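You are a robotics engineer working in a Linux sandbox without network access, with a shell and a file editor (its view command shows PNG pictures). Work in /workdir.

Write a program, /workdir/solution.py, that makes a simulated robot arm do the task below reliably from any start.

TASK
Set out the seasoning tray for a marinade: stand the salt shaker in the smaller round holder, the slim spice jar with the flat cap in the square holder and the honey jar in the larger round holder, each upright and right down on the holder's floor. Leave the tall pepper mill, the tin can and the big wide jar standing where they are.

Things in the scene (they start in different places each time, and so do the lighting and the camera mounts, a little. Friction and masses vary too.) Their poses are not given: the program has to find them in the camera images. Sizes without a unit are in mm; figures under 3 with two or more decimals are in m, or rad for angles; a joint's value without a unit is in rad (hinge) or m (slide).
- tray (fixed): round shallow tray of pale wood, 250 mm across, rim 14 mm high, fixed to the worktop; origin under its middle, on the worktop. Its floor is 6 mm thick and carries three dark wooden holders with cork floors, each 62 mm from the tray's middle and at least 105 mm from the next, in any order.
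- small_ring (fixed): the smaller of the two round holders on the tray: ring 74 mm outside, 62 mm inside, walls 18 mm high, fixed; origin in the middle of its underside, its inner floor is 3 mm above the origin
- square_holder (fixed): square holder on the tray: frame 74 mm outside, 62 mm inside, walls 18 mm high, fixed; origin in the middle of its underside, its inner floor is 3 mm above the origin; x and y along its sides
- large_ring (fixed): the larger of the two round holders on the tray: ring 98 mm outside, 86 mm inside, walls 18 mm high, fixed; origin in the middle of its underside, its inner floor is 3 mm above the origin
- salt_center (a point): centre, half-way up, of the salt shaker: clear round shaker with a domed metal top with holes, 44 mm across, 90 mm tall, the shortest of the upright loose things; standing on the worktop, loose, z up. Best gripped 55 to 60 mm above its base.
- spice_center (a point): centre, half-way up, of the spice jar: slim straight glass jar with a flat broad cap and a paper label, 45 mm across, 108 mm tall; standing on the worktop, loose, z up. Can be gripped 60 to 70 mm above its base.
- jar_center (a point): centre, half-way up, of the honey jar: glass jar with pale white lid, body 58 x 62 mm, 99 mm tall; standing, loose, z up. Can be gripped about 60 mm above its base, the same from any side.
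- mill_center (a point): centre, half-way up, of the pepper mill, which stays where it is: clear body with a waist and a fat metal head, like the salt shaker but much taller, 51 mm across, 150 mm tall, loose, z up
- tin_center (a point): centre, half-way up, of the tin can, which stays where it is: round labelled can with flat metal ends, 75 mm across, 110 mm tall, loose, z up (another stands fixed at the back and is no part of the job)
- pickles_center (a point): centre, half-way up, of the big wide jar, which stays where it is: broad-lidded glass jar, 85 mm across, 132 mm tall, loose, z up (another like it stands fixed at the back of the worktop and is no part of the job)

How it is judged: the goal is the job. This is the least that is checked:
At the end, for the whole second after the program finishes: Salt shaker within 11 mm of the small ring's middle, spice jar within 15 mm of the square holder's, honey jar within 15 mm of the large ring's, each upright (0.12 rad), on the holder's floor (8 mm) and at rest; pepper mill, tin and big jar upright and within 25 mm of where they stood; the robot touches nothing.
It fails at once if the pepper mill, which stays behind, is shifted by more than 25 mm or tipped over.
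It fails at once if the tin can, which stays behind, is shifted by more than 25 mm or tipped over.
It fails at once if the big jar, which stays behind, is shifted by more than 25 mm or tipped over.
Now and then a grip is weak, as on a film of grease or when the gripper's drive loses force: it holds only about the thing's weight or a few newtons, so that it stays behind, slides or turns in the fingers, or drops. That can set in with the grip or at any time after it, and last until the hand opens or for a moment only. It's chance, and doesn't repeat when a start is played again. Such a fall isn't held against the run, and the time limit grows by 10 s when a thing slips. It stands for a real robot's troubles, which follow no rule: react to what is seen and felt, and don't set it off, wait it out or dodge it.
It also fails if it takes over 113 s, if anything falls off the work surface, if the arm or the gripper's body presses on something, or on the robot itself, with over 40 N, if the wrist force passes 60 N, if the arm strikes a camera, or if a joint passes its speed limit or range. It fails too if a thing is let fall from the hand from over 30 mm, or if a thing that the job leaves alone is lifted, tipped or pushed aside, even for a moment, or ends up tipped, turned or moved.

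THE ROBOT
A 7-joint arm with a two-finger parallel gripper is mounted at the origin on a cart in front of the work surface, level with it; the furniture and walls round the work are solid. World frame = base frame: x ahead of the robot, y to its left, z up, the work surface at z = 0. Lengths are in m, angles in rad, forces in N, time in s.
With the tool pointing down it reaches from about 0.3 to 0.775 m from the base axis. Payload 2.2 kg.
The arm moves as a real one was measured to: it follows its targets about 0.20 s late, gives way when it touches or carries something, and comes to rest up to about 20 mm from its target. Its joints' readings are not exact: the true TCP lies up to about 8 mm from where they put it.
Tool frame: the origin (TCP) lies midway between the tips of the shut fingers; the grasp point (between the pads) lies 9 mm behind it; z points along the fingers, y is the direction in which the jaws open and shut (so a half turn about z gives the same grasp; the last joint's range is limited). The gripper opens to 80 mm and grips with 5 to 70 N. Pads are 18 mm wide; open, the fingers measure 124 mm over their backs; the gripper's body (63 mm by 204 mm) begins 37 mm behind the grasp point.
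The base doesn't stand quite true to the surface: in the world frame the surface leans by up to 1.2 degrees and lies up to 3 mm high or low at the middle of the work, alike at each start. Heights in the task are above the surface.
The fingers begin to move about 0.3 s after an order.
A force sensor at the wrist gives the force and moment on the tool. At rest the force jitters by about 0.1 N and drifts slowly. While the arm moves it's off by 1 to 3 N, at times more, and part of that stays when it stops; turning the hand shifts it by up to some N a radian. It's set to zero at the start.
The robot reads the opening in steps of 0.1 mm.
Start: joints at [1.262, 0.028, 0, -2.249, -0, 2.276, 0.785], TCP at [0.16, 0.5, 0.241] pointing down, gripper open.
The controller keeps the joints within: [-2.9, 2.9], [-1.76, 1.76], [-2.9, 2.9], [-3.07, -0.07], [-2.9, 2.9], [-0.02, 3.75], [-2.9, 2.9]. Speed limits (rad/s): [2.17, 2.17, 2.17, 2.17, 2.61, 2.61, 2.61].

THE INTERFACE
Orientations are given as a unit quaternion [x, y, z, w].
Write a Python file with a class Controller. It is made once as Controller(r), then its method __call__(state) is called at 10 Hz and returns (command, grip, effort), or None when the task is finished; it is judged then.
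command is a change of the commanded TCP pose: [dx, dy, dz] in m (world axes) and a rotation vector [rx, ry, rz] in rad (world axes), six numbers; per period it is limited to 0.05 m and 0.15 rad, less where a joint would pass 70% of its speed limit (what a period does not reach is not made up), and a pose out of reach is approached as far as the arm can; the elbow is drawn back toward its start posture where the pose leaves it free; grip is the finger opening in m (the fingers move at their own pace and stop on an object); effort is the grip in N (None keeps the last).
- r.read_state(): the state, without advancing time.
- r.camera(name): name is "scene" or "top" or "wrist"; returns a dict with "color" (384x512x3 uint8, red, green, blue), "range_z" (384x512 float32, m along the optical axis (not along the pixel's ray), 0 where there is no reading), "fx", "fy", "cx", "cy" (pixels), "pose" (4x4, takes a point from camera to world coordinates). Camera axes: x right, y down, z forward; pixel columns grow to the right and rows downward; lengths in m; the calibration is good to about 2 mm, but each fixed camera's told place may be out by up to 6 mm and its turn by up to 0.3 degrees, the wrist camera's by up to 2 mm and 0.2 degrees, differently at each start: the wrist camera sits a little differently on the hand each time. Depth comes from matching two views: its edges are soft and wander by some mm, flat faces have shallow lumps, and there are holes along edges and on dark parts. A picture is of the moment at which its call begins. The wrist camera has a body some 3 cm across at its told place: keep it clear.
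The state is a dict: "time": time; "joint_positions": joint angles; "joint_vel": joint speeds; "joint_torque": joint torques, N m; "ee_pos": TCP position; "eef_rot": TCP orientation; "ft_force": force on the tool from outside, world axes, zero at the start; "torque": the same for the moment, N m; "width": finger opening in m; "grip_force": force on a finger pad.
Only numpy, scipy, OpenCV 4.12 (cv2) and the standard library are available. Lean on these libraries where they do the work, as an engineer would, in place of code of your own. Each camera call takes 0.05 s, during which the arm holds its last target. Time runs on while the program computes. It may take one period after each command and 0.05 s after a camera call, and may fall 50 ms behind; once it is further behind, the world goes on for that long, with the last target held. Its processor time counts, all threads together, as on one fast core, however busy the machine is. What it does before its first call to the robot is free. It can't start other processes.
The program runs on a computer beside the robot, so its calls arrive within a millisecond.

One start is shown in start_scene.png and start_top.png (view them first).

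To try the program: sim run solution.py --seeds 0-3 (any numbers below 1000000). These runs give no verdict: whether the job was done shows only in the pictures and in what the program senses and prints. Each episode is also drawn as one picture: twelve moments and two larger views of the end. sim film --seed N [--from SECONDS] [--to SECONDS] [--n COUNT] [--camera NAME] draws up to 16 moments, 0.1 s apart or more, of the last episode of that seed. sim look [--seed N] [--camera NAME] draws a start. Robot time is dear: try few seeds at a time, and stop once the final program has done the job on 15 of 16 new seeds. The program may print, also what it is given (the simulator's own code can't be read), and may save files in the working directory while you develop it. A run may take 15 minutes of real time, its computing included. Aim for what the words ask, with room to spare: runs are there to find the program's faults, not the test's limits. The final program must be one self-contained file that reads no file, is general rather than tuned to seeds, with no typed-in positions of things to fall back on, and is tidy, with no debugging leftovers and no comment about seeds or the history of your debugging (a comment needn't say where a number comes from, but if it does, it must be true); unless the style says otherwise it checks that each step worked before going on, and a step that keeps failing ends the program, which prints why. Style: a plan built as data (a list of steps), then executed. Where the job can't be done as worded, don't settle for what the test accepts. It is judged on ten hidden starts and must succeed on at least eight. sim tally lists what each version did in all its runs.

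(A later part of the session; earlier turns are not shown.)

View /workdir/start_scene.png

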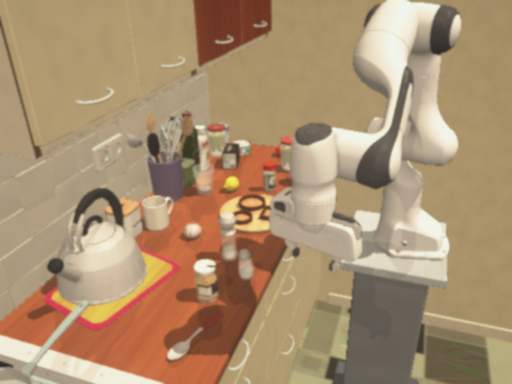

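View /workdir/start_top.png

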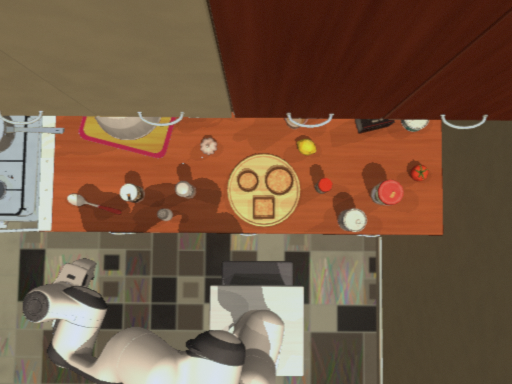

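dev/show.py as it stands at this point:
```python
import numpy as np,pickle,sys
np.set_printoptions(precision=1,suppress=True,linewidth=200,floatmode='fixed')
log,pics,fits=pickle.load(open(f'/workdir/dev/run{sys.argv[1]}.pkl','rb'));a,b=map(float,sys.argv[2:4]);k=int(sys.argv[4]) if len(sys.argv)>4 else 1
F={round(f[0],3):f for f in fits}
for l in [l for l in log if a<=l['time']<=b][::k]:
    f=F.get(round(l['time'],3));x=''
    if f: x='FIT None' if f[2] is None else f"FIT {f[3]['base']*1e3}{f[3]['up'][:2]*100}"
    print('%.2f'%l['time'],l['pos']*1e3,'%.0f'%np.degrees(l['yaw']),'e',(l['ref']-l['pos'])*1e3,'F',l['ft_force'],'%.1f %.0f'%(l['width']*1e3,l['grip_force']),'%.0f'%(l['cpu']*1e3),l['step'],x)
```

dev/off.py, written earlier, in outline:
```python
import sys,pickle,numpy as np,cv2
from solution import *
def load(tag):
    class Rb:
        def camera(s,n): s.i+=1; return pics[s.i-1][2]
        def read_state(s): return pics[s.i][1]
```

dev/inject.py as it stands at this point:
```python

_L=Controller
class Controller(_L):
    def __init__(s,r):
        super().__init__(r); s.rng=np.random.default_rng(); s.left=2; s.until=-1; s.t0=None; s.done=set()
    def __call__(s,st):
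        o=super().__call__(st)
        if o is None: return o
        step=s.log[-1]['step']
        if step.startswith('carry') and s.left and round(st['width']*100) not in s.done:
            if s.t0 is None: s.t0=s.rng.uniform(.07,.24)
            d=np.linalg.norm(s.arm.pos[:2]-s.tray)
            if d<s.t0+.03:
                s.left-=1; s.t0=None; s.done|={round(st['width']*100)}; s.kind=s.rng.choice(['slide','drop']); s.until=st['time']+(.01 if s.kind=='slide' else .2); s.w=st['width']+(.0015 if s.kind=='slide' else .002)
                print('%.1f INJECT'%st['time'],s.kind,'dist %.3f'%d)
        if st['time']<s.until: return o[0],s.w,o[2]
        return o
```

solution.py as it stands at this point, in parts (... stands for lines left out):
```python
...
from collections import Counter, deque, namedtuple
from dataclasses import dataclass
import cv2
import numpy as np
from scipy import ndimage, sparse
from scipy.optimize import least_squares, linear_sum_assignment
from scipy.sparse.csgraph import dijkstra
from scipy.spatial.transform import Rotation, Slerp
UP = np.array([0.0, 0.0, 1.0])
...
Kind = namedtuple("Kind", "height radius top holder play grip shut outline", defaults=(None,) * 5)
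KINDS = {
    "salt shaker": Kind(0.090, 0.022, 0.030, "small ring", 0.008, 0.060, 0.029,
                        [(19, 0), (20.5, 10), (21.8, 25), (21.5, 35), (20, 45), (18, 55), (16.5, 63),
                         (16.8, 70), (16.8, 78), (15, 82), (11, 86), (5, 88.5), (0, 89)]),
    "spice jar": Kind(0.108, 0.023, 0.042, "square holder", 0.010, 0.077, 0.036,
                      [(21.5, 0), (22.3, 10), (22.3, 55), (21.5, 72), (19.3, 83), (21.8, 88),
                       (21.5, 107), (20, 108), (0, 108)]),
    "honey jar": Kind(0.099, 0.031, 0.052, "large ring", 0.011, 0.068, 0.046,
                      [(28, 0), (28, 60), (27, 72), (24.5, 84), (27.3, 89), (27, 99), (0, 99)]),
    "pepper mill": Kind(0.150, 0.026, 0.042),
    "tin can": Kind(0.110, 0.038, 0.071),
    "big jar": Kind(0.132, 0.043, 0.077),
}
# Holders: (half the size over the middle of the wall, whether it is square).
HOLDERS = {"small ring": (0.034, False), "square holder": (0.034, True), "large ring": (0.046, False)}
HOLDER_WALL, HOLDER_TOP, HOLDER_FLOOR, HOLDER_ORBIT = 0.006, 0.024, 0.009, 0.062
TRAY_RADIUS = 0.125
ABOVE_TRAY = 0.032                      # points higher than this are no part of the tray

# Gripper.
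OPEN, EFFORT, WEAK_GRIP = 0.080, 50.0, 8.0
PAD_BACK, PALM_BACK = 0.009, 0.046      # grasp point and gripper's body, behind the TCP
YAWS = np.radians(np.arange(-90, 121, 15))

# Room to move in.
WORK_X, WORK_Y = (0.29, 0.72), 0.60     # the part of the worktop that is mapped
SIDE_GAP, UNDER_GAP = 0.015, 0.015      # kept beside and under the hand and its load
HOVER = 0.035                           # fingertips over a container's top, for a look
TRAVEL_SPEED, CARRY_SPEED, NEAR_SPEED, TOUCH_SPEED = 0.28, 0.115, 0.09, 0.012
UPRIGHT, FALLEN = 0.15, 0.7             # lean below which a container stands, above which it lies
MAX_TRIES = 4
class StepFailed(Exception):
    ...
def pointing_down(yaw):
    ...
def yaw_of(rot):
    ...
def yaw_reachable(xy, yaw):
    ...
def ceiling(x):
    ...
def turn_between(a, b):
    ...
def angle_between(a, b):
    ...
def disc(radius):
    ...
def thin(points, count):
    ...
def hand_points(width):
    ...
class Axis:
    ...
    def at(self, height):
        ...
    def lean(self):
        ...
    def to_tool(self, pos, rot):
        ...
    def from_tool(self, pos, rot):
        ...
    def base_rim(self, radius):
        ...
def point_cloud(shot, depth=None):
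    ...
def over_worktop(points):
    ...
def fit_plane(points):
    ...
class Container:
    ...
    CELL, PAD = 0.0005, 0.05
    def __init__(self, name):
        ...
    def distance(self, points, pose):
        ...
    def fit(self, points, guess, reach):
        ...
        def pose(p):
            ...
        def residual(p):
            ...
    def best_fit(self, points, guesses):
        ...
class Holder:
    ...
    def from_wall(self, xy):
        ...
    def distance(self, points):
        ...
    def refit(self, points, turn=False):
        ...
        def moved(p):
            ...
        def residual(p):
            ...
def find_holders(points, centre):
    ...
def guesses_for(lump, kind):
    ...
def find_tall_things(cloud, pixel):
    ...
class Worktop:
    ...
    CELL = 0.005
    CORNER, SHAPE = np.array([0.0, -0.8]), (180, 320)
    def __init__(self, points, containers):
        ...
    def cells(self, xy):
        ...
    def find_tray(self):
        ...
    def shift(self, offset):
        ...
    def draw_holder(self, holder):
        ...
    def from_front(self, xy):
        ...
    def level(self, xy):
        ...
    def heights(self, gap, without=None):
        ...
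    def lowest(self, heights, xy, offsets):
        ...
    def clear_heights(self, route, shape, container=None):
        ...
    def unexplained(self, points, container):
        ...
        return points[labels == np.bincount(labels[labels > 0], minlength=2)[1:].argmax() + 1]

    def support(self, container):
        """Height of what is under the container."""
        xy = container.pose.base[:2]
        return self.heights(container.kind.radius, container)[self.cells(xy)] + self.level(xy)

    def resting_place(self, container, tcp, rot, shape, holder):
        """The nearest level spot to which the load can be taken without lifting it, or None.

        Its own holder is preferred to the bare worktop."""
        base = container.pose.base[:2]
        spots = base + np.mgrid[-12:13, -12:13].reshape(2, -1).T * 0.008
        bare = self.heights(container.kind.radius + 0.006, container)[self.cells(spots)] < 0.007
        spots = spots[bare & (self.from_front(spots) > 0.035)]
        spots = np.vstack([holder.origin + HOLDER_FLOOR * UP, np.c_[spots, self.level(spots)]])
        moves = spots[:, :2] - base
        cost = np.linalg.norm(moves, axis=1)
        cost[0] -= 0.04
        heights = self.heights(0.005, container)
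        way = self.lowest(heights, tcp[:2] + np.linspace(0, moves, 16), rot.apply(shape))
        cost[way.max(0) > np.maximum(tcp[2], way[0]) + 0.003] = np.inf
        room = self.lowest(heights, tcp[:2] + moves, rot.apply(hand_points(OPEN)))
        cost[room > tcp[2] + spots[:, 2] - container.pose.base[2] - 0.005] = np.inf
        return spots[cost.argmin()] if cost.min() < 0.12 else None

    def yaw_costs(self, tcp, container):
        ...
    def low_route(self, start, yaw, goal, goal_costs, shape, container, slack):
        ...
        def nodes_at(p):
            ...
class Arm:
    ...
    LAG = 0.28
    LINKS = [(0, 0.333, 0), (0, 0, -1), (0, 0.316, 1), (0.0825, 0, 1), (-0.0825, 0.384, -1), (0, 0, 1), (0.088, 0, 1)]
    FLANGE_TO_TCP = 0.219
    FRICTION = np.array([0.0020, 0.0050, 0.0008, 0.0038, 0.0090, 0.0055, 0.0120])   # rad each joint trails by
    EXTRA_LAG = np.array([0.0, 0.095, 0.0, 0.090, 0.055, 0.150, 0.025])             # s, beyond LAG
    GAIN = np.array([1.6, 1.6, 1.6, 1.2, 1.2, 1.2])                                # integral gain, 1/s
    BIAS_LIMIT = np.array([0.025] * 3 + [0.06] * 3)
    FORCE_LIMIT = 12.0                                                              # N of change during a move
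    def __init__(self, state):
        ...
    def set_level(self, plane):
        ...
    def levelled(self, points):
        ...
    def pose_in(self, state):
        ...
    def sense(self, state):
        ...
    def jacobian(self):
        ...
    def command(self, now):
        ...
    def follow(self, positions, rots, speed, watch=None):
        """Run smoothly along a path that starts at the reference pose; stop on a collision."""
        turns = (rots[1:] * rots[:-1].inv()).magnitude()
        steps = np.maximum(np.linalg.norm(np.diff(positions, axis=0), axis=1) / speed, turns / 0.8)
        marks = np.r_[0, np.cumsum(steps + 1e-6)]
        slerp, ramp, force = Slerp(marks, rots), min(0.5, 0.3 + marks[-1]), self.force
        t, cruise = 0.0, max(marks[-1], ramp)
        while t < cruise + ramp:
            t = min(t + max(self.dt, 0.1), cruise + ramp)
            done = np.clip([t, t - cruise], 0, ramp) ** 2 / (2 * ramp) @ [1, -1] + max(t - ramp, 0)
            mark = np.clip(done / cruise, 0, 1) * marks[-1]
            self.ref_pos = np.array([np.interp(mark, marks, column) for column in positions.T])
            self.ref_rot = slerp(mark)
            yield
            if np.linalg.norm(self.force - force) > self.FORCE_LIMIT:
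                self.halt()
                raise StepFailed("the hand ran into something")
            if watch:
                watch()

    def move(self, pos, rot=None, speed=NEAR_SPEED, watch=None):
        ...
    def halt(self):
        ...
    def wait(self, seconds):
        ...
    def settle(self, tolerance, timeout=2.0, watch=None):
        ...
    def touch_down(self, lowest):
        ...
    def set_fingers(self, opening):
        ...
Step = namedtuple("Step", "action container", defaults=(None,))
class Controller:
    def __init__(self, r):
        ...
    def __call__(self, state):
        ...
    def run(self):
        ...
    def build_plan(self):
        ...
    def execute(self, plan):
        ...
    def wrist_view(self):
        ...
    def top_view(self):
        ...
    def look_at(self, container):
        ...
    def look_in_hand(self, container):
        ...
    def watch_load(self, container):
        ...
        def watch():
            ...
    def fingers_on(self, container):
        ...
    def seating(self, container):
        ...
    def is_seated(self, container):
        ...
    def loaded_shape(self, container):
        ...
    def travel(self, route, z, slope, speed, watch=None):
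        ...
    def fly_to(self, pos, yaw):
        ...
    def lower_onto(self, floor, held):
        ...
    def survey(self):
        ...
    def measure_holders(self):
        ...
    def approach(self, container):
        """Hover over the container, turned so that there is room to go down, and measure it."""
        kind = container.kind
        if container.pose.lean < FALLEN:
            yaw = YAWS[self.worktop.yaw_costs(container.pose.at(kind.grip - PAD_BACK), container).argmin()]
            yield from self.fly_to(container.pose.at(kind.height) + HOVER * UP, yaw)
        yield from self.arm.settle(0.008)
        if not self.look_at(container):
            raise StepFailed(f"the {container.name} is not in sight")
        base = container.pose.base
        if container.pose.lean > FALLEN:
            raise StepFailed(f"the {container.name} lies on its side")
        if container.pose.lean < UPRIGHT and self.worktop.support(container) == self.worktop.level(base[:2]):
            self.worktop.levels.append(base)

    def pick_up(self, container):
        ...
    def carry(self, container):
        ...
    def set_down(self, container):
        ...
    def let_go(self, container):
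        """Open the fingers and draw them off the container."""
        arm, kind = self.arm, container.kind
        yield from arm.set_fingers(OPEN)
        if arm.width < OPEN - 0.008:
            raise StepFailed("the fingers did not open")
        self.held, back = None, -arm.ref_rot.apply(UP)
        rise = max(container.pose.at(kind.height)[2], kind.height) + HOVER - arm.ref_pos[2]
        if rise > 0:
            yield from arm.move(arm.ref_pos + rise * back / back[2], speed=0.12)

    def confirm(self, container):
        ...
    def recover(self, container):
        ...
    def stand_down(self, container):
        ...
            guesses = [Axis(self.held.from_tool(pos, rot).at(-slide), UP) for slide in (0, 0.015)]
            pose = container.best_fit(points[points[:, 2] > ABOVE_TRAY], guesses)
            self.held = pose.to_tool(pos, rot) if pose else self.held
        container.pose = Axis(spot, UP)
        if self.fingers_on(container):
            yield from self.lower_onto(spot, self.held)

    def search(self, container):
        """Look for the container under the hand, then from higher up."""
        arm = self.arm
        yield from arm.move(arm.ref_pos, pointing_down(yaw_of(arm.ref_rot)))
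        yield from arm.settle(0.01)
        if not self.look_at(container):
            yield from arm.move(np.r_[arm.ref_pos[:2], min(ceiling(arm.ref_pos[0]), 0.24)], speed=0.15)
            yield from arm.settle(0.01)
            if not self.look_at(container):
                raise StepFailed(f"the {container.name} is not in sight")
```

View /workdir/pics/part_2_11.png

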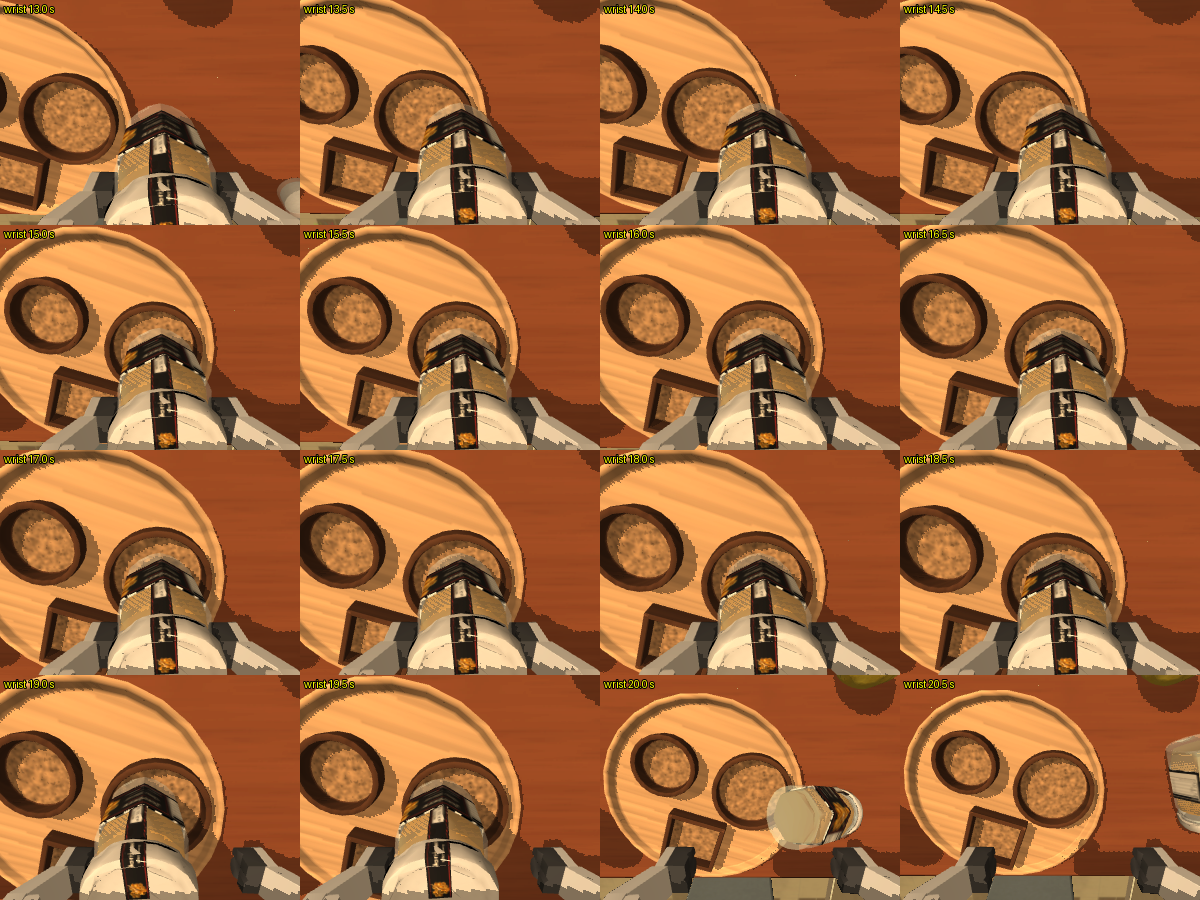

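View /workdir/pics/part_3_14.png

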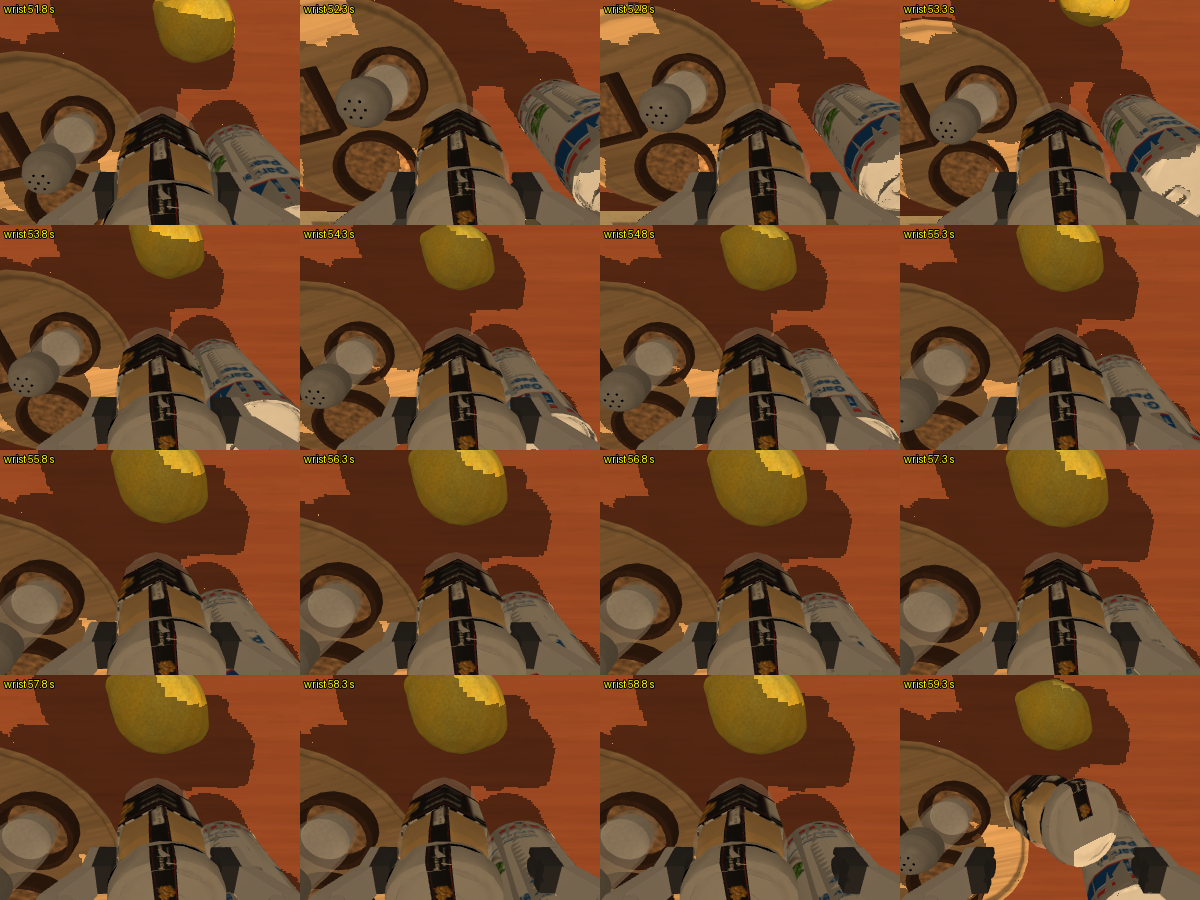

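```bash
cd /workdir; python3 - <<'E'
s=open('/workdir/solution.py').read()
def rep(a,b):
    global s
    assert s.count(a)==1,(s.count(a),a)
    s=s.replace(a,b)
rep("0.080, 50.0, 8.0","0.080, 32.0, 6.0")
rep('''        self.held, back = None, -arm.ref_rot.apply(UP)
''','''        if self.held and arm.squeeze > 0.3:
            yield from self.unhook(container)
        self.held, back = None, -arm.ref_rot.apply(UP)
''')
rep('''    def search(self''','''    def unhook(self, container):
        """Free an open finger that has caught under a lid: slide it down, then away from the container."""
        arm = self.arm
        room = PALM_BACK + self.held.at(container.kind.height)[2] - 0.003
        arm.touching = True
        yield from arm.move(arm.ref_pos + np.clip(room, 0, 0.015) * arm.ref_rot.apply(UP), speed=0.03)
        yield from arm.wait(0.4)
        arm.touching = False
        points, pos, rot = self.wrist_view()
        pose = container.fit(points[points[:, 2] > ABOVE_TRAY], container.pose, 0.022)
        if pose:
            container.pose = pose
            aside = pose.to_tool(pos, rot).at(container.kind.grip)[1]
            yield from arm.move(pos + rot.apply([0, np.clip(aside, -0.008, 0.008), 0]), speed=0.03)
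            yield from arm.settle(0.003, timeout=1.0)

    def search(self''')
rep('''        bare = self.heights(container.kind.radius + 0.006, container)[self.cells(spots)] < 0.007
''','''        bare = self.heights(container.kind.radius + 0.012, container)[self.cells(spots)] < 0.007
        bare[len(spots) // 2] = self.over_bare_top(container)
''')
rep("heights = self.heights(0.005, container)","heights = self.heights(0.010, container)")
rep('''    def resting_place(''','''    def over_bare_top(self, container):
        return self.support(container) == self.level(container.pose.base[:2])

    def resting_place(''')
rep("self.worktop.support(container) == self.worktop.level(base[:2]):","self.worktop.over_bare_top(container):")
rep("""        base = container.pose.base
        if container.pose.lean > FALLEN""","""        if container.pose.lean > FALLEN""")
rep("levels.append(base)","levels.append(container.pose.base)")
rep("""        yield from arm.move(arm.ref_pos, pointing_down(yaw_of(arm.ref_rot)))
""","""        if angle_between(arm.ref_rot.apply(UP), -UP) > 0.01:
            yield from arm.move(arm.ref_pos, pointing_down(yaw_of(arm.ref_rot)))
""")
rep("""                self.halt()
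                raise StepFailed("the hand ran""","""                self.halt()
                self.touching = False
                raise StepFailed("the hand ran""")
open('/workdir/solution.py','w').write(s)
s=open('/workdir/dev/inject.py').read()
s=s.replace("s.rng.choice(['slide','drop'])","'slide'").replace("and s.left and","and s.left and st['width']>.04 and")
open('/workdir/dev/inject.py','w').write(s)
E
cat solution.py dev/logtail.py dev/inject.py > dev/injected.py; sim run dev/injected.py --seeds 11,14,15,16
```

```text
seed 11: ran (90.8 s)
  peaks (forces smoothed over 0.04 s; joint_speed as a share of its limit): {'wrist_N': 4.24, 'joint_speed': 0.32}
  printed:
    12.2 INJECT slide dist 0.157
    12.7 s: step 'carry' failed: the grip on the honey jar has gone slack
    19.8 s: the honey jar is 4.0 mm from the large ring's middle, -0.8 mm from its floor, leaning 0.03 rad
    39.3 s: the salt shaker is 3.0 mm from the small ring's middle, +1.2 mm from its floor, leaning 0.06 rad
    46.2 s: step 'pick up' failed: the grip on the spice jar has gone slack
    63.7 INJECT slide dist 0.132
    64.2 s: step 'carry' failed: the grip on the spice jar has gone slack
    89.5 s: the spice jar is 2.5 mm from the square holder's middle, -0.2 mm from its floor, leaning 0.02 rad
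    89.5 s: done, all three stand in their holders
    tag 8259
seed 14: ran (93.65 s)
  peaks (forces smoothed over 0.04 s; joint_speed as a share of its limit): {'wrist_N': 7.53, 'joint_speed': 0.42}
  printed:
    27.8 s: the salt shaker is 2.2 mm from the small ring's middle, +0.9 mm from its floor, leaning 0.05 rad
    42.0 INJECT slide dist 0.190
    42.5 s: step 'carry' failed: the honey jar has slipped in the fingers
    70.3 s: the honey jar is 4.3 mm from the large ring's middle, +0.1 mm from its floor, leaning 0.02 rad
    84.4 INJECT slide dist 0.164
    84.8 s: step 'carry' failed: the grip on the spice jar has gone slack
    92.3 s: the spice jar is 1.1 mm from the square holder's middle, +0.4 mm from its floor, leaning 0.03 rad
    92.3 s: done, all three stand in their holders
    tag 6541
seed 15: ran (82.05 s)
  peaks (forces smoothed over 0.04 s; joint_speed as a share of its limit): {'wrist_N': 6.25, 'joint_speed': 0.36}
  printed:
    20.6 s: the salt shaker is 2.7 mm from the small ring's middle, +0.9 mm from its floor, leaning 0.06 rad
    35.5 INJECT slide dist 0.162
    36.0 s: step 'carry' failed: the grip on the honey jar has gone slack
    43.5 s: the honey jar is 1.8 mm from the large ring's middle, +0.1 mm from its floor, leaning 0.02 rad
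    55.7 INJECT slide dist 0.180
    56.1 s: step 'carry' failed: the grip on the spice jar has gone slack
    80.7 s: the spice jar is 3.6 mm from the square holder's middle, -0.3 mm from its floor, leaning 0.01 rad
    80.7 s: done, all three stand in their holders
    tag 4136
seed 16: ran (26.7 s)
  peaks (forces smoothed over 0.04 s; joint_speed as a share of its limit): {'wrist_N': 4.9, 'joint_speed': 0.24}
  printed:
    12.8 INJECT slide dist 0.115
    13.2 s: step 'carry' failed: the grip on the honey jar has gone slack
    17.0 s: while recovering, the honey jar is not in sight
    18.9 s: step 'approach' failed: the honey jar is not in sight
    21.6 s: step 'approach' failed: the honey jar lies on its side
    22.9 s: step 'approach' failed: the honey jar lies on its side
    24.2 s: step 'approach' failed: the honey jar lies on its side
    Giving up: step 'approach' failed 4 times, last because the honey jar lies on its side.
    tag 4980
seed 11 drawn, picture: /workdir/pics/film_31_11.png
seed 14 drawn, picture: /workdir/pics/film_31_14.png
seed 15 drawn, picture: /workdir/pics/film_31_15.png
seed 16 drawn, picture: /workdir/pics/film_31_16.png
4 run
```

```bash
cd /workdir; python3 dev/show.py 4980 12.2 16 | cut -c1-170; for t in 8259 6541 4136; do python3 dev/show.py $t 0 200 | grep -c unhook; done; python3 dev/show.py 8259 45.4 46.8 | cut -c1-170;python3 dev/show.py 6541 0 28 6 | cut -c1-130;  sim film --seed 16 --from 12.9 --to 15.9 --n 16 --camera wrist
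```

View /workdir/pics/part_4_16.png

```text
12.30 [512.6 150.7  94.3] -0 e [ -2.6 -36.2   8.5] F [-1.7  1.1 -4.7] 59.8 32 17 carry/travel/follow FIT [-0.1 -1.3 59.4][-1.4  0.7]
12.45 [512.7 135.7 102.0] -0 e [ -2.7 -38.4   0.8] F [-2.9  0.1 -4.1] 59.8 32 16 carry/travel/follow FIT [-0.2 -0.7 59.4][-1.2 -0.3]
12.60 [513.0 120.4 107.0] -0 e [ -3.0 -40.4  -4.4] F [-3.7  0.4 -4.4] 59.8 32 24 carry/travel/follow FIT [-0.4 -0.9 59.3][-1.1 -0.1]
12.75 [511.6 102.7 106.3] 0 e [ -1.6 -39.9  -3.8] F [-1.4 -0.0 -5.0] 59.8 32 19 carry/travel/follow FIT [-0.4 -0.7 59.4][-1.0 -0.3]
12.90 [510.8  84.5 104.7] 0 e [ -0.8 -39.0  -2.3] F [-2.6  2.1 -4.5] 59.8 32 16 carry/travel/follow FIT [-0.3 -0.6 59.4][-1.2 -0.4]
13.05 [510.7  66.9 103.9] 0 e [ -0.7 -38.6  -1.6] F [-2.3  0.2 -5.1] 59.8 32 18 carry/travel/follow FIT [-0.3 -1.0 59.2][-1.2  0.0]
13.20 [510.8  49.6 103.7] 0 e [0.0 0.0 0.0] F [-0.9  0.1 -2.3] 61.2 1 1 recover/wait 
13.30 [512.1  38.4 105.6] 0 e [-1.3 11.2 -1.9] F [-2.8 -0.5 -2.6] 59.1 0 2 recover/wait 
13.40 [513.8  34.3 108.7] -0 e [-3.0 15.4 -5.0] F [-2.0 -0.3  0.4] 50.5 0 1 recover/wait 
13.50 [514.0  39.5 110.3] 0 e [-3.2 10.1 -6.5] F [-1.3  0.6 -0.5] 46.5 0 1 recover/wait 
13.60 [513.5  44.9 110.4] 1 e [-2.8  4.7 -6.7] F [-1.0  1.2  0.2] 46.0 0 10 recover/let_go/set_fingers/wait 
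13.75 [513.0  48.1 110.3] 1 e [-2.3  1.5 -6.6] F [-1.2  0.9 -0.0] 46.0 0 1 recover/let_go/set_fingers/wait 
13.85 [512.9  48.3 110.2] 1 e [-2.1  1.4 -6.5] F [-1.7  0.7 -0.2] 46.0 0 0 recover/let_go/set_fingers/wait 
13.95 [512.9  48.3 110.2] 1 e [-2.1  1.4 -6.4] F [-1.6  0.7 -0.3] 46.0 0 1 recover/let_go/set_fingers/wait 
14.05 [512.8  48.4 110.2] 1 e [-2.0  1.3 -6.4] F [-1.9  0.5 -0.2] 52.2 0 2 recover/let_go/set_fingers/wait 
14.15 [512.8  48.7 110.2] 1 e [-2.0  1.0 -6.4] F [-1.5  0.5  0.0] 61.7 0 1 recover/let_go/set_fingers 
14.25 [512.8  49.1 110.2] 1 e [-2.0  0.6 -6.4] F [-1.6  0.8  0.2] 71.6 0 1 recover/let_go/set_fingers 
14.35 [512.7  49.5 110.2] 1 e [-1.9  0.2 -6.4] F [-1.9  1.0  0.2] 78.8 0 1 recover/let_go/set_fingers 
14.45 [512.7  49.8 110.2] 1 e [-1.9 -0.2 -6.4] F [-1.8  1.0 -0.2] 79.9 0 1 recover/let_go/set_fingers 
14.55 [512.6  50.2 110.2] 1 e [-1.8 -0.5 -5.8] F [-1.9  1.3 -0.3] 80.0 0 1 recover/let_go/move/follow 
14.65 [512.6  50.5 110.2] 1 e [-1.8 -0.8 -3.7] F [-1.9  1.0 -0.1] 80.0 0 2 recover/let_go/move/follow 
14.75 [512.6  50.6 110.2] 1 e [-1.8 -1.0 -0.4] F [-1.7  1.2 -0.2] 80.0 0 1 recover/let_go/move/follow 
14.85 [512.9  50.7 110.9] 1 e [-2.1 -1.0  3.6] F [-1.8  1.0  0.2] 80.0 0 1 recover/let_go/move/follow 
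14.95 [513.8  50.7 113.1] 1 e [-3.0 -1.1  7.5] F [-1.9  1.0  0.1] 80.0 0 2 recover/let_go/move/follow 
15.05 [514.7  50.7 116.6] 0 e [-3.9 -1.0 10.0] F [-1.7  0.7 -0.5] 80.0 0 1 recover/let_go/move/follow 
15.15 [514.5  50.6 121.4] 0 e [-3.8 -1.0 10.0] F [-2.4  0.5  0.2] 80.0 0 1 recover/let_go/move/follow 
15.25 [514.3  50.5 127.4] 0 e [-3.5 -0.9  7.3] F [-2.9  0.6  0.8] 80.0 0 1 recover/let_go/move/follow 
15.35 [514.3  50.6 133.4] 0 e [-3.5 -0.9  3.4] F [-2.2  1.0  0.3] 80.0 0 1 recover/let_go/move/follow 
15.45 [514.4  50.6 137.8] 0 e [-3.6 -0.9 -0.4] F [-1.8  0.8 -0.1] 80.0 0 1 recover/let_go/move/follow 
15.55 [514.3  50.5 140.2] 0 e [-3.5 -0.9 -2.7] F [-1.6  0.4  0.5] 80.0 0 2 recover/search/settle 
15.65 [513.8  50.4 140.4] 0 e [-3.0 -0.8 -1.5] F [-1.5  1.2  0.9] 80.0 0 16 recover/search/move/follow FIT None
15.80 [512.3  50.2 139.3] 0 e [-1.6 -0.6  7.5] F [-1.7  1.4 -0.1] 80.0 0 1 recover/search/move/follow 
15.90 [511.9  50.2 139.0] 0 e [-1.1 -0.6 16.8] F [-1.3  1.2  0.0] 80.0 0 1 recover/search/move/follow 
16.00 [510.1  50.2 141.1] 0 e [ 0.6 -0.6 26.7] F [-1.5  0.3 -0.9] 80.0 0 1 recover/search/move/follow 
0
29
0
45.40 [397.0 317.8  75.1] 105 e [ 0.2  0.2 -0.7] F [ 0.3 -0.2 -0.1] 80.0 0 1 pick_up/set_fingers/wait 
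45.50 [396.9 317.9  75.0] 105 e [ 0.3  0.2 -0.7] F [ 0.4 -0.4 -0.3] 73.9 0 1 pick_up/set_fingers/wait 
45.60 [396.9 317.9  75.0] 105 e [ 0.3  0.2 -0.7] F [ 0.3 -0.4 -0.3] 64.3 0 2 pick_up/set_fingers 
45.70 [396.9 317.9  75.0] 105 e [ 0.3  0.2 -0.7] F [ 0.5 -0.4 -0.3] 54.4 0 1 pick_up/set_fingers 
45.80 [396.9 318.0  75.0] 105 e [ 0.3  0.1 -0.7] F [ 0.4 -0.3 -0.4] 44.5 15 1 pick_up/set_fingers 
45.90 [396.9 318.0  75.0] 105 e [ 0.3  0.1 -0.7] F [ 0.1 -0.5  0.1] 43.8 32 1 pick_up/set_fingers 
46.00 [397.0 318.0  75.0] 105 e [ 0.2  0.1 -0.7] F [ 0.7 -0.1 -0.6] 44.4 8 2 pick_up/set_fingers 
46.10 [397.0 318.0  75.0] 105 e [ 0.2  0.0 -0.3] F [ 0.7 -0.3  0.1] 44.7 4 18 pick_up/move/follow FIT [ 0.7  2.3 68.8][ 0.6 -2.9]
46.25 [396.9 318.1  75.0] 105 e [0.0 0.0 0.0] F [ 0.3 -0.4 -0.3] 44.7 4 1 recover/wait 
46.35 [397.0 318.1  75.0] 105 e [-0.0 -0.1 -0.0] F [ 0.4 -0.6 -0.7] 44.7 4 2 recover/wait 
46.45 [396.9 318.2  75.0] 105 e [ 0.0 -0.1 -0.0] F [ 0.6 -0.3 -0.5] 44.7 4 1 recover/wait 
46.55 [396.9 318.2  75.0] 104 e [ 0.0 -0.1 -0.0] F [ 0.5 -0.6 -0.4] 44.7 4 1 recover/wait 
46.65 [396.9 318.2  75.0] 104 e [ 0.0 -0.1 -0.0] F [ 0.6 -0.4  0.0] 44.7 4 56 recover/stand_down/lower_onto/touch_down FIT [ 0.7  2.9 85.4][ 0.6 -2.8]
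46.80 [396.9 318.2  75.0] 104 e [ 0.1 -0.1 -1.8] F [ 0.7 -0.6 -0.3] 44.7 4 0 recover/stand_down/lower_onto/touch_down 
0.00 [158.8 497.7 237.2] 72 e [0.0 0.0 0.0] F [0.0 0.0 0.0] 80.5 0 1 survey 
0.75 [180.0 462.9 227.7] 67 e [ 40.0 -61.2  -3.0] F [-1.4  2.2 -0.1] 80.0 0 1 measure_holders/fly_to/travel/follow 
1.35 [272.3 323.9 212.5] 49 e [ 41.2 -60.5  -6.0] F [-1.8  0.5 -0.6] 80.0 0 1 measure_holders/fly_to/travel/follow 
1.95 [361.3 189.6 198.2] 29 e [ 45.8 -64.6 -10.0] F [-2.3  0.1 -0.9] 80.0 0 1 measure_holders/fly_to/travel/follow 
2.55 [453.1  54.5 182.7] 8 e [ 34.7 -48.9 -10.4] F [ 1.5  1.4 -0.4] 80.0 0 2 measure_holders/fly_to/travel/follow 
3.15 [491.2  -6.0 169.9] -0 e [3.4 2.4 1.0] F [ 0.3  0.6 -0.4] 80.0 0 56 approach/fly_to/travel/follow 
3.80 [487.7  29.5 167.4] 11 e [-13.3  32.3  -5.7] F [ 2.6  0.1 -0.7] 80.0 0 1 approach/fly_to/travel/follow 
4.40 [464.2 105.7 154.3] 38 e [-14.4  36.4  -4.6] F [-0.2  2.7 -1.4] 80.0 0 1 approach/fly_to/travel/follow 
5.00 [437.9 185.7 157.6] 65 e [-12.7  36.6   1.8] F [-1.5 -0.4 -0.4] 80.0 0 1 approach/fly_to/travel/follow 
5.60 [410.6 263.3 159.3] 92 e [-7.2 30.3 -9.7] F [ 1.5 -0.8 -0.9] 80.0 0 1 approach/fly_to/travel/follow 
6.20 [399.5 299.5 145.9] 105 e [ 1.5  1.9 -5.0] F [ 0.5  0.6 -0.2] 80.0 0 1 approach/fly_to/move/follow 
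6.80 [400.3 300.3 125.8] 105 e [ 0.7  1.0 -0.8] F [ 0.6 -0.2 -1.5] 80.0 0 1 approach/fly_to/move/follow 
7.45 [402.0 303.0 122.7] 105 e [  0.2   5.1 -14.1] F [-0.7 -0.1  0.2] 80.0 0 1 pick_up/move/follow 
8.05 [402.9 312.5  99.5] 105 e [ 0.3  0.4 -2.1] F [ 0.7  0.5 -0.6] 80.0 0 2 pick_up/settle 
8.65 [404.1 313.3  92.7] 105 e [ -0.9  -0.4 -16.2] F [-0.0  0.1  0.1] 80.0 0 1 pick_up/move/follow 
9.25 [402.9 312.3  56.1] 105 e [ 0.3  0.5 -8.3] F [-0.1  0.2 -0.1] 80.0 0 1 pick_up/move/follow 
9.85 [403.7 312.9  48.5] 105 e [-0.5 -0.1 -2.0] F [ 0.2  0.4 -0.2] 80.0 0 1 pick_up/settle 
10.45 [403.4 312.6  47.7] 105 e [-0.3  0.2 -1.3] F [-0.2  0.1 -0.2] 80.0 0 1 pick_up/set_fingers/wait 
11.05 [403.4 312.5  47.1] 105 e [-0.3  0.3 -0.6] F [-0.1  0.2  0.1] 54.4 0 1 pick_up/set_fingers 
11.80 [403.5 312.6  47.1] 105 e [-0.3  0.2  9.3] F [-0.2  0.1 -0.6] 34.2 31 18 pick_up/move/follow FIT [-0.6 -1.1 51.5][3.7 2.6]
12.70 [406.3 314.4  57.7] 105 e [-3.1 -1.6  3.8] F [ 0.5  0.2 -0.9] 34.2 31 16 pick_up/settle FIT [-0.1 -1.7 51.6][2.9 3.6]
13.65 [405.0 313.1  62.3] 105 e [20.4 -1.9  0.7] F [-0.1  0.7 -0.5] 34.2 31 17 carry/travel/follow FIT [ 0.0 -1.5 51.6][2.7 3.1]
14.55 [484.4 307.9  67.9] 101 e [35.3 -3.6 -4.9] F [-0.6 -1.0 -2.0] 34.2 31 15 carry/travel/follow FIT [ 0.2 -1.7 51.6][2.5 3.6]
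15.45 [537.1 289.9  63.2] 62 e [ 28.5 -24.4  -0.4] F [-0.4  0.4 -0.7] 34.2 31 16 carry/travel/follow FIT [-0.0 -1.5 51.4][2.5 3.1]
16.35 [577.5 240.2  59.8] 22 e [ 2.4 -6.8  2.9] F [ 0.9  0.5 -1.0] 34.2 31 15 carry/travel/follow FIT [-0.0 -1.5 51.6][2.6 3.2]
17.25 [582.2 212.2  76.9] -15 e [-21.1 -41.4   1.7] F [-0.6  1.1 -0.5] 34.2 31 16 carry/travel/follow FIT [ 0.2 -1.4 51.5][2.4 3.2
18.15 [569.8 111.6  72.4] -16 e [ 19.3 -35.0   0.4] F [ 0.4  0.7 -1.9] 34.2 31 21 carry/travel/follow FIT [ 0.2 -1.6 51.4][2.2 3.5
19.05 [590.7  12.6  75.8] -16 e [-20.2 -30.4  10.1] F [ 1.1 -0.8 -2.1] 34.2 31 16 carry/travel/follow FIT [ 0.1 -1.4 51.6][2.4 3.2
19.95 [535.4 -56.9  86.0] -15 e [-4.9 -1.8 -0.1] F [-0.1  0.3 -0.5] 34.2 31 15 carry/settle FIT [ 0.2 -1.4 51.6][2.2 3.1]
20.90 [525.7 -58.0  80.0] -15 e [ 2.8 -1.3 -2.8] F [ 0.4  0.2 -1.0] 34.2 31 16 set_down/move/follow FIT [ 0.1 -1.3 51.6][2.6 2.9]
21.80 [524.9 -58.9  77.9] -14 e [ 3.5 -0.4 -0.8] F [ 0.4  0.6 -0.8] 34.2 31 17 set_down/settle FIT [ 0.3 -1.4 51.5][2.3 3.0]
22.70 [526.4 -59.0  78.0] -15 e [ 2.0 -0.3 -1.6] F [ 0.5  0.5 -0.7] 34.2 31 21 set_down/lower_onto/move/follow FIT [ 0.2 -1.2 51.7
23.35 [530.6 -59.7  68.2] -15 e [-2.1  0.4 -6.7] F [-0.3  0.0 -0.5] 34.2 31 1 set_down/lower_onto/move/follow 
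23.95 [530.8 -59.4  61.3] -15 e [-2.4  0.1 -1.2] F [-0.4  0.3 -0.9] 34.2 31 2 set_down/lower_onto/settle 
24.55 [530.7 -59.5  61.0] -15 e [-2.3  0.2 -0.9] F [-0.2  0.5 -1.0] 34.2 31 1 set_down/lower_onto/settle 
25.15 [529.5 -59.4  58.5] -15 e [-1.1  0.1 -4.4] F [ 0.1  0.1 -1.1] 34.2 31 0 set_down/lower_onto/touch_down 
25.75 [529.4 -59.5  56.2] -15 e [-1.0  0.2 -1.9] F [-1.5  0.4  2.2] 34.2 32 1 let_go/set_fingers/wait 
26.35 [529.5 -59.5  56.2] -15 e [-1.0  0.2 -1.9] F [-0.1  0.8 -0.3] 79.8 0 1 let_go/set_fingers 
26.95 [530.9 -59.2  64.5] -15 e [-2.5 -0.1 31.8] F [-1.1 -0.1 -0.6] 80.0 0 2 let_go/move/follow 
27.55 [533.4 -59.1 126.1] -15 e [-4.9 -0.2  2.6] F [0.1 1.0 0.5] 80.0 0 1 let_go/move/follow 
picture: /workdir/pics/part_4_16.png
```

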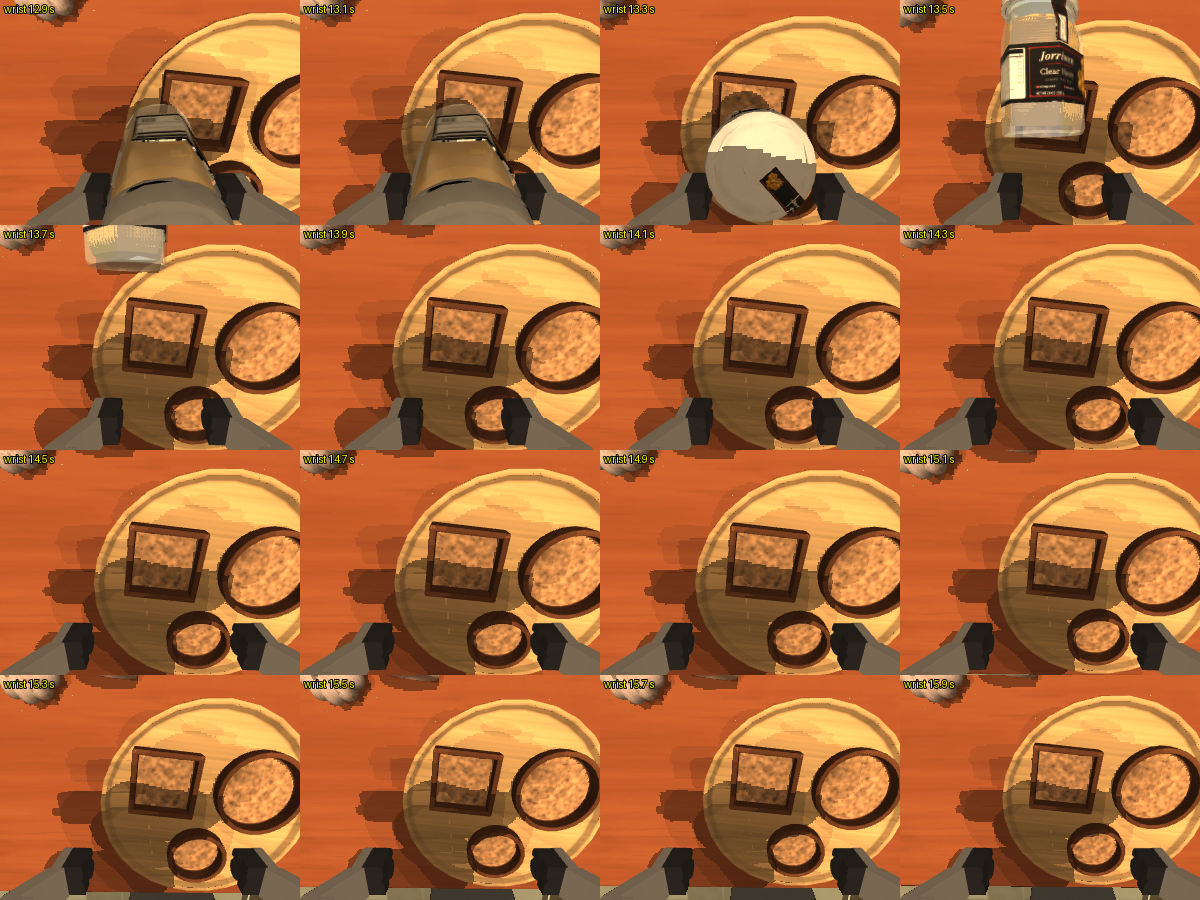

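```bash
cd /workdir; cat > dev/maperr.py <<'E'
import sys,glob
sys.path.insert(0,'/workdir/dev')
from off import *
np.set_printoptions(precision=1,suppress=True)
for f in sorted(glob.glob('/workdir/dev/run*.pkl')):
    c,log=load(f[-8:-4]);fits=pickle.load(open(f,'rb'))[2];o=''
    for k in c.containers[:3]:
        F=[x for x in fits if x[1]==k.name and x[2]]
        if F: b,u=F[0][2]; o+=f'{k.name[:5]} y={b[1]:+.2f} {(b+u*.06-k.pose.base-[0,0,.06])*1e3}  '
    print(f[-8:-4],'shift',(c.worktop.corner-Worktop.CORNER)*1e3,o)
E
python3 dev/maperr.py
```

```text
0334 shift [ 8.9 -3.6] salt  y=-0.32 [-3.8 -5.   9.3]  spice y=+0.32 [0.3 8.4 8.6]  honey y=-0.24 [ 2.1 -1.7  9. ]  
3074 shift [13.1 -9.8] salt  y=-0.22 [-4.5 -1.8  9.1]  spice y=+0.31 [-2.4  8.6  5.6]  honey y=-0.33 [-1.6 -3.9  8.5]  
4136 shift [ 6.4 -5.5] salt  y=-0.24 [ 1.  -2.   6.2]  spice y=-0.44 [ 1.5 -5.4  6.4]  honey y=+0.33 [-1.   8.   3.3]  
4826 shift [14.  -1.9] salt  y=+0.23 [0.9 5.5 5.4]  spice y=+0.31 [-1.8  4.9  3.7]  honey y=-0.24 [-0.2 -4.2  4.9]  
4980 shift [13.4  6.6] honey y=+0.23 [-2.6  4.2  4.7]  
6127 shift [ 5.2 -0.3] salt  y=-0.24 [-4.4 -5.1  4.8]  spice y=+0.21 [1.6 2.7 3.2]  honey y=-0.45 [-5.2 -8.8  5.4]  
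6229 shift [-1.4 -6.3] salt  y=-0.45 [ 1.6 -4.4  4.3]  spice y=-0.32 [ 0.2 -1.4  2.3]  honey y=+0.31 [1.4 8.4 2.1]  
6364 shift [ 6.9 -6.2] salt  y=-0.31 [-0.6 -2.6  7.2]  spice y=+0.44 [0.9 9.9 4.4]  honey y=-0.24 [ 1.3 -6.6  5.9]  
6541 shift [ 7.  -9.5] salt  y=+0.31 [ 2.2 11.5 -4.6]  spice y=+0.44 [ 5.  11.3 -4.5]  honey y=-0.43 [-0.6 -7.9 -4.6]  
6617 shift [ 7.7 -5.1] salt  y=+0.24 [-0.3  8.   1.6]  spice y=+0.44 [-2.1 10.   0.3]  honey y=-0.43 [-3.2 -3.9  4.3]  
7047 shift [ 3.5 -5.4] salt  y=-0.32 [-2.3 -3.2  5. ]  spice y=+0.43 [-0.9  9.4  4. ]  honey y=-0.42 [-2.8 -3.9  4.8]  
7062 shift [-0.7 -5. ] salt  y=+0.43 [ 2.  10.9 -3.5]  spice y=+0.31 [ 2.8  9.  -4.5]  honey y=+0.24 [ 5.5  5.6 -4.4]  
8180 shift [ 9.2 -1.1] salt  y=+0.42 [0.5 9.4 4.8]  spice y=+0.21 [-0.2  4.7  2.7]  honey y=-0.43 [-6.1 -4.2  2.4]  
8259 shift [12.2  1.2] salt  y=-0.33 [-1.3 -8.4  7.4]  spice y=+0.32 [3.8 3.  6.3]  honey y=-0.24 [ 0.4 -6.5  7.1]  
8692 shift [11.3  2.2] salt  y=+0.32 [-6.4  5.5  4.5]  spice y=-0.24 [-4.4 -6.   4.8]  honey y=-0.32 [-5.  -7.1  4.8]  
9341 shift [8.6 5.8] salt  y=+0.32 [-1.1  9.   5. ]  spice y=+0.43 [4.1 5.5 5.4]  honey y=-0.43 [-3.7 -7.3  2.7]
```

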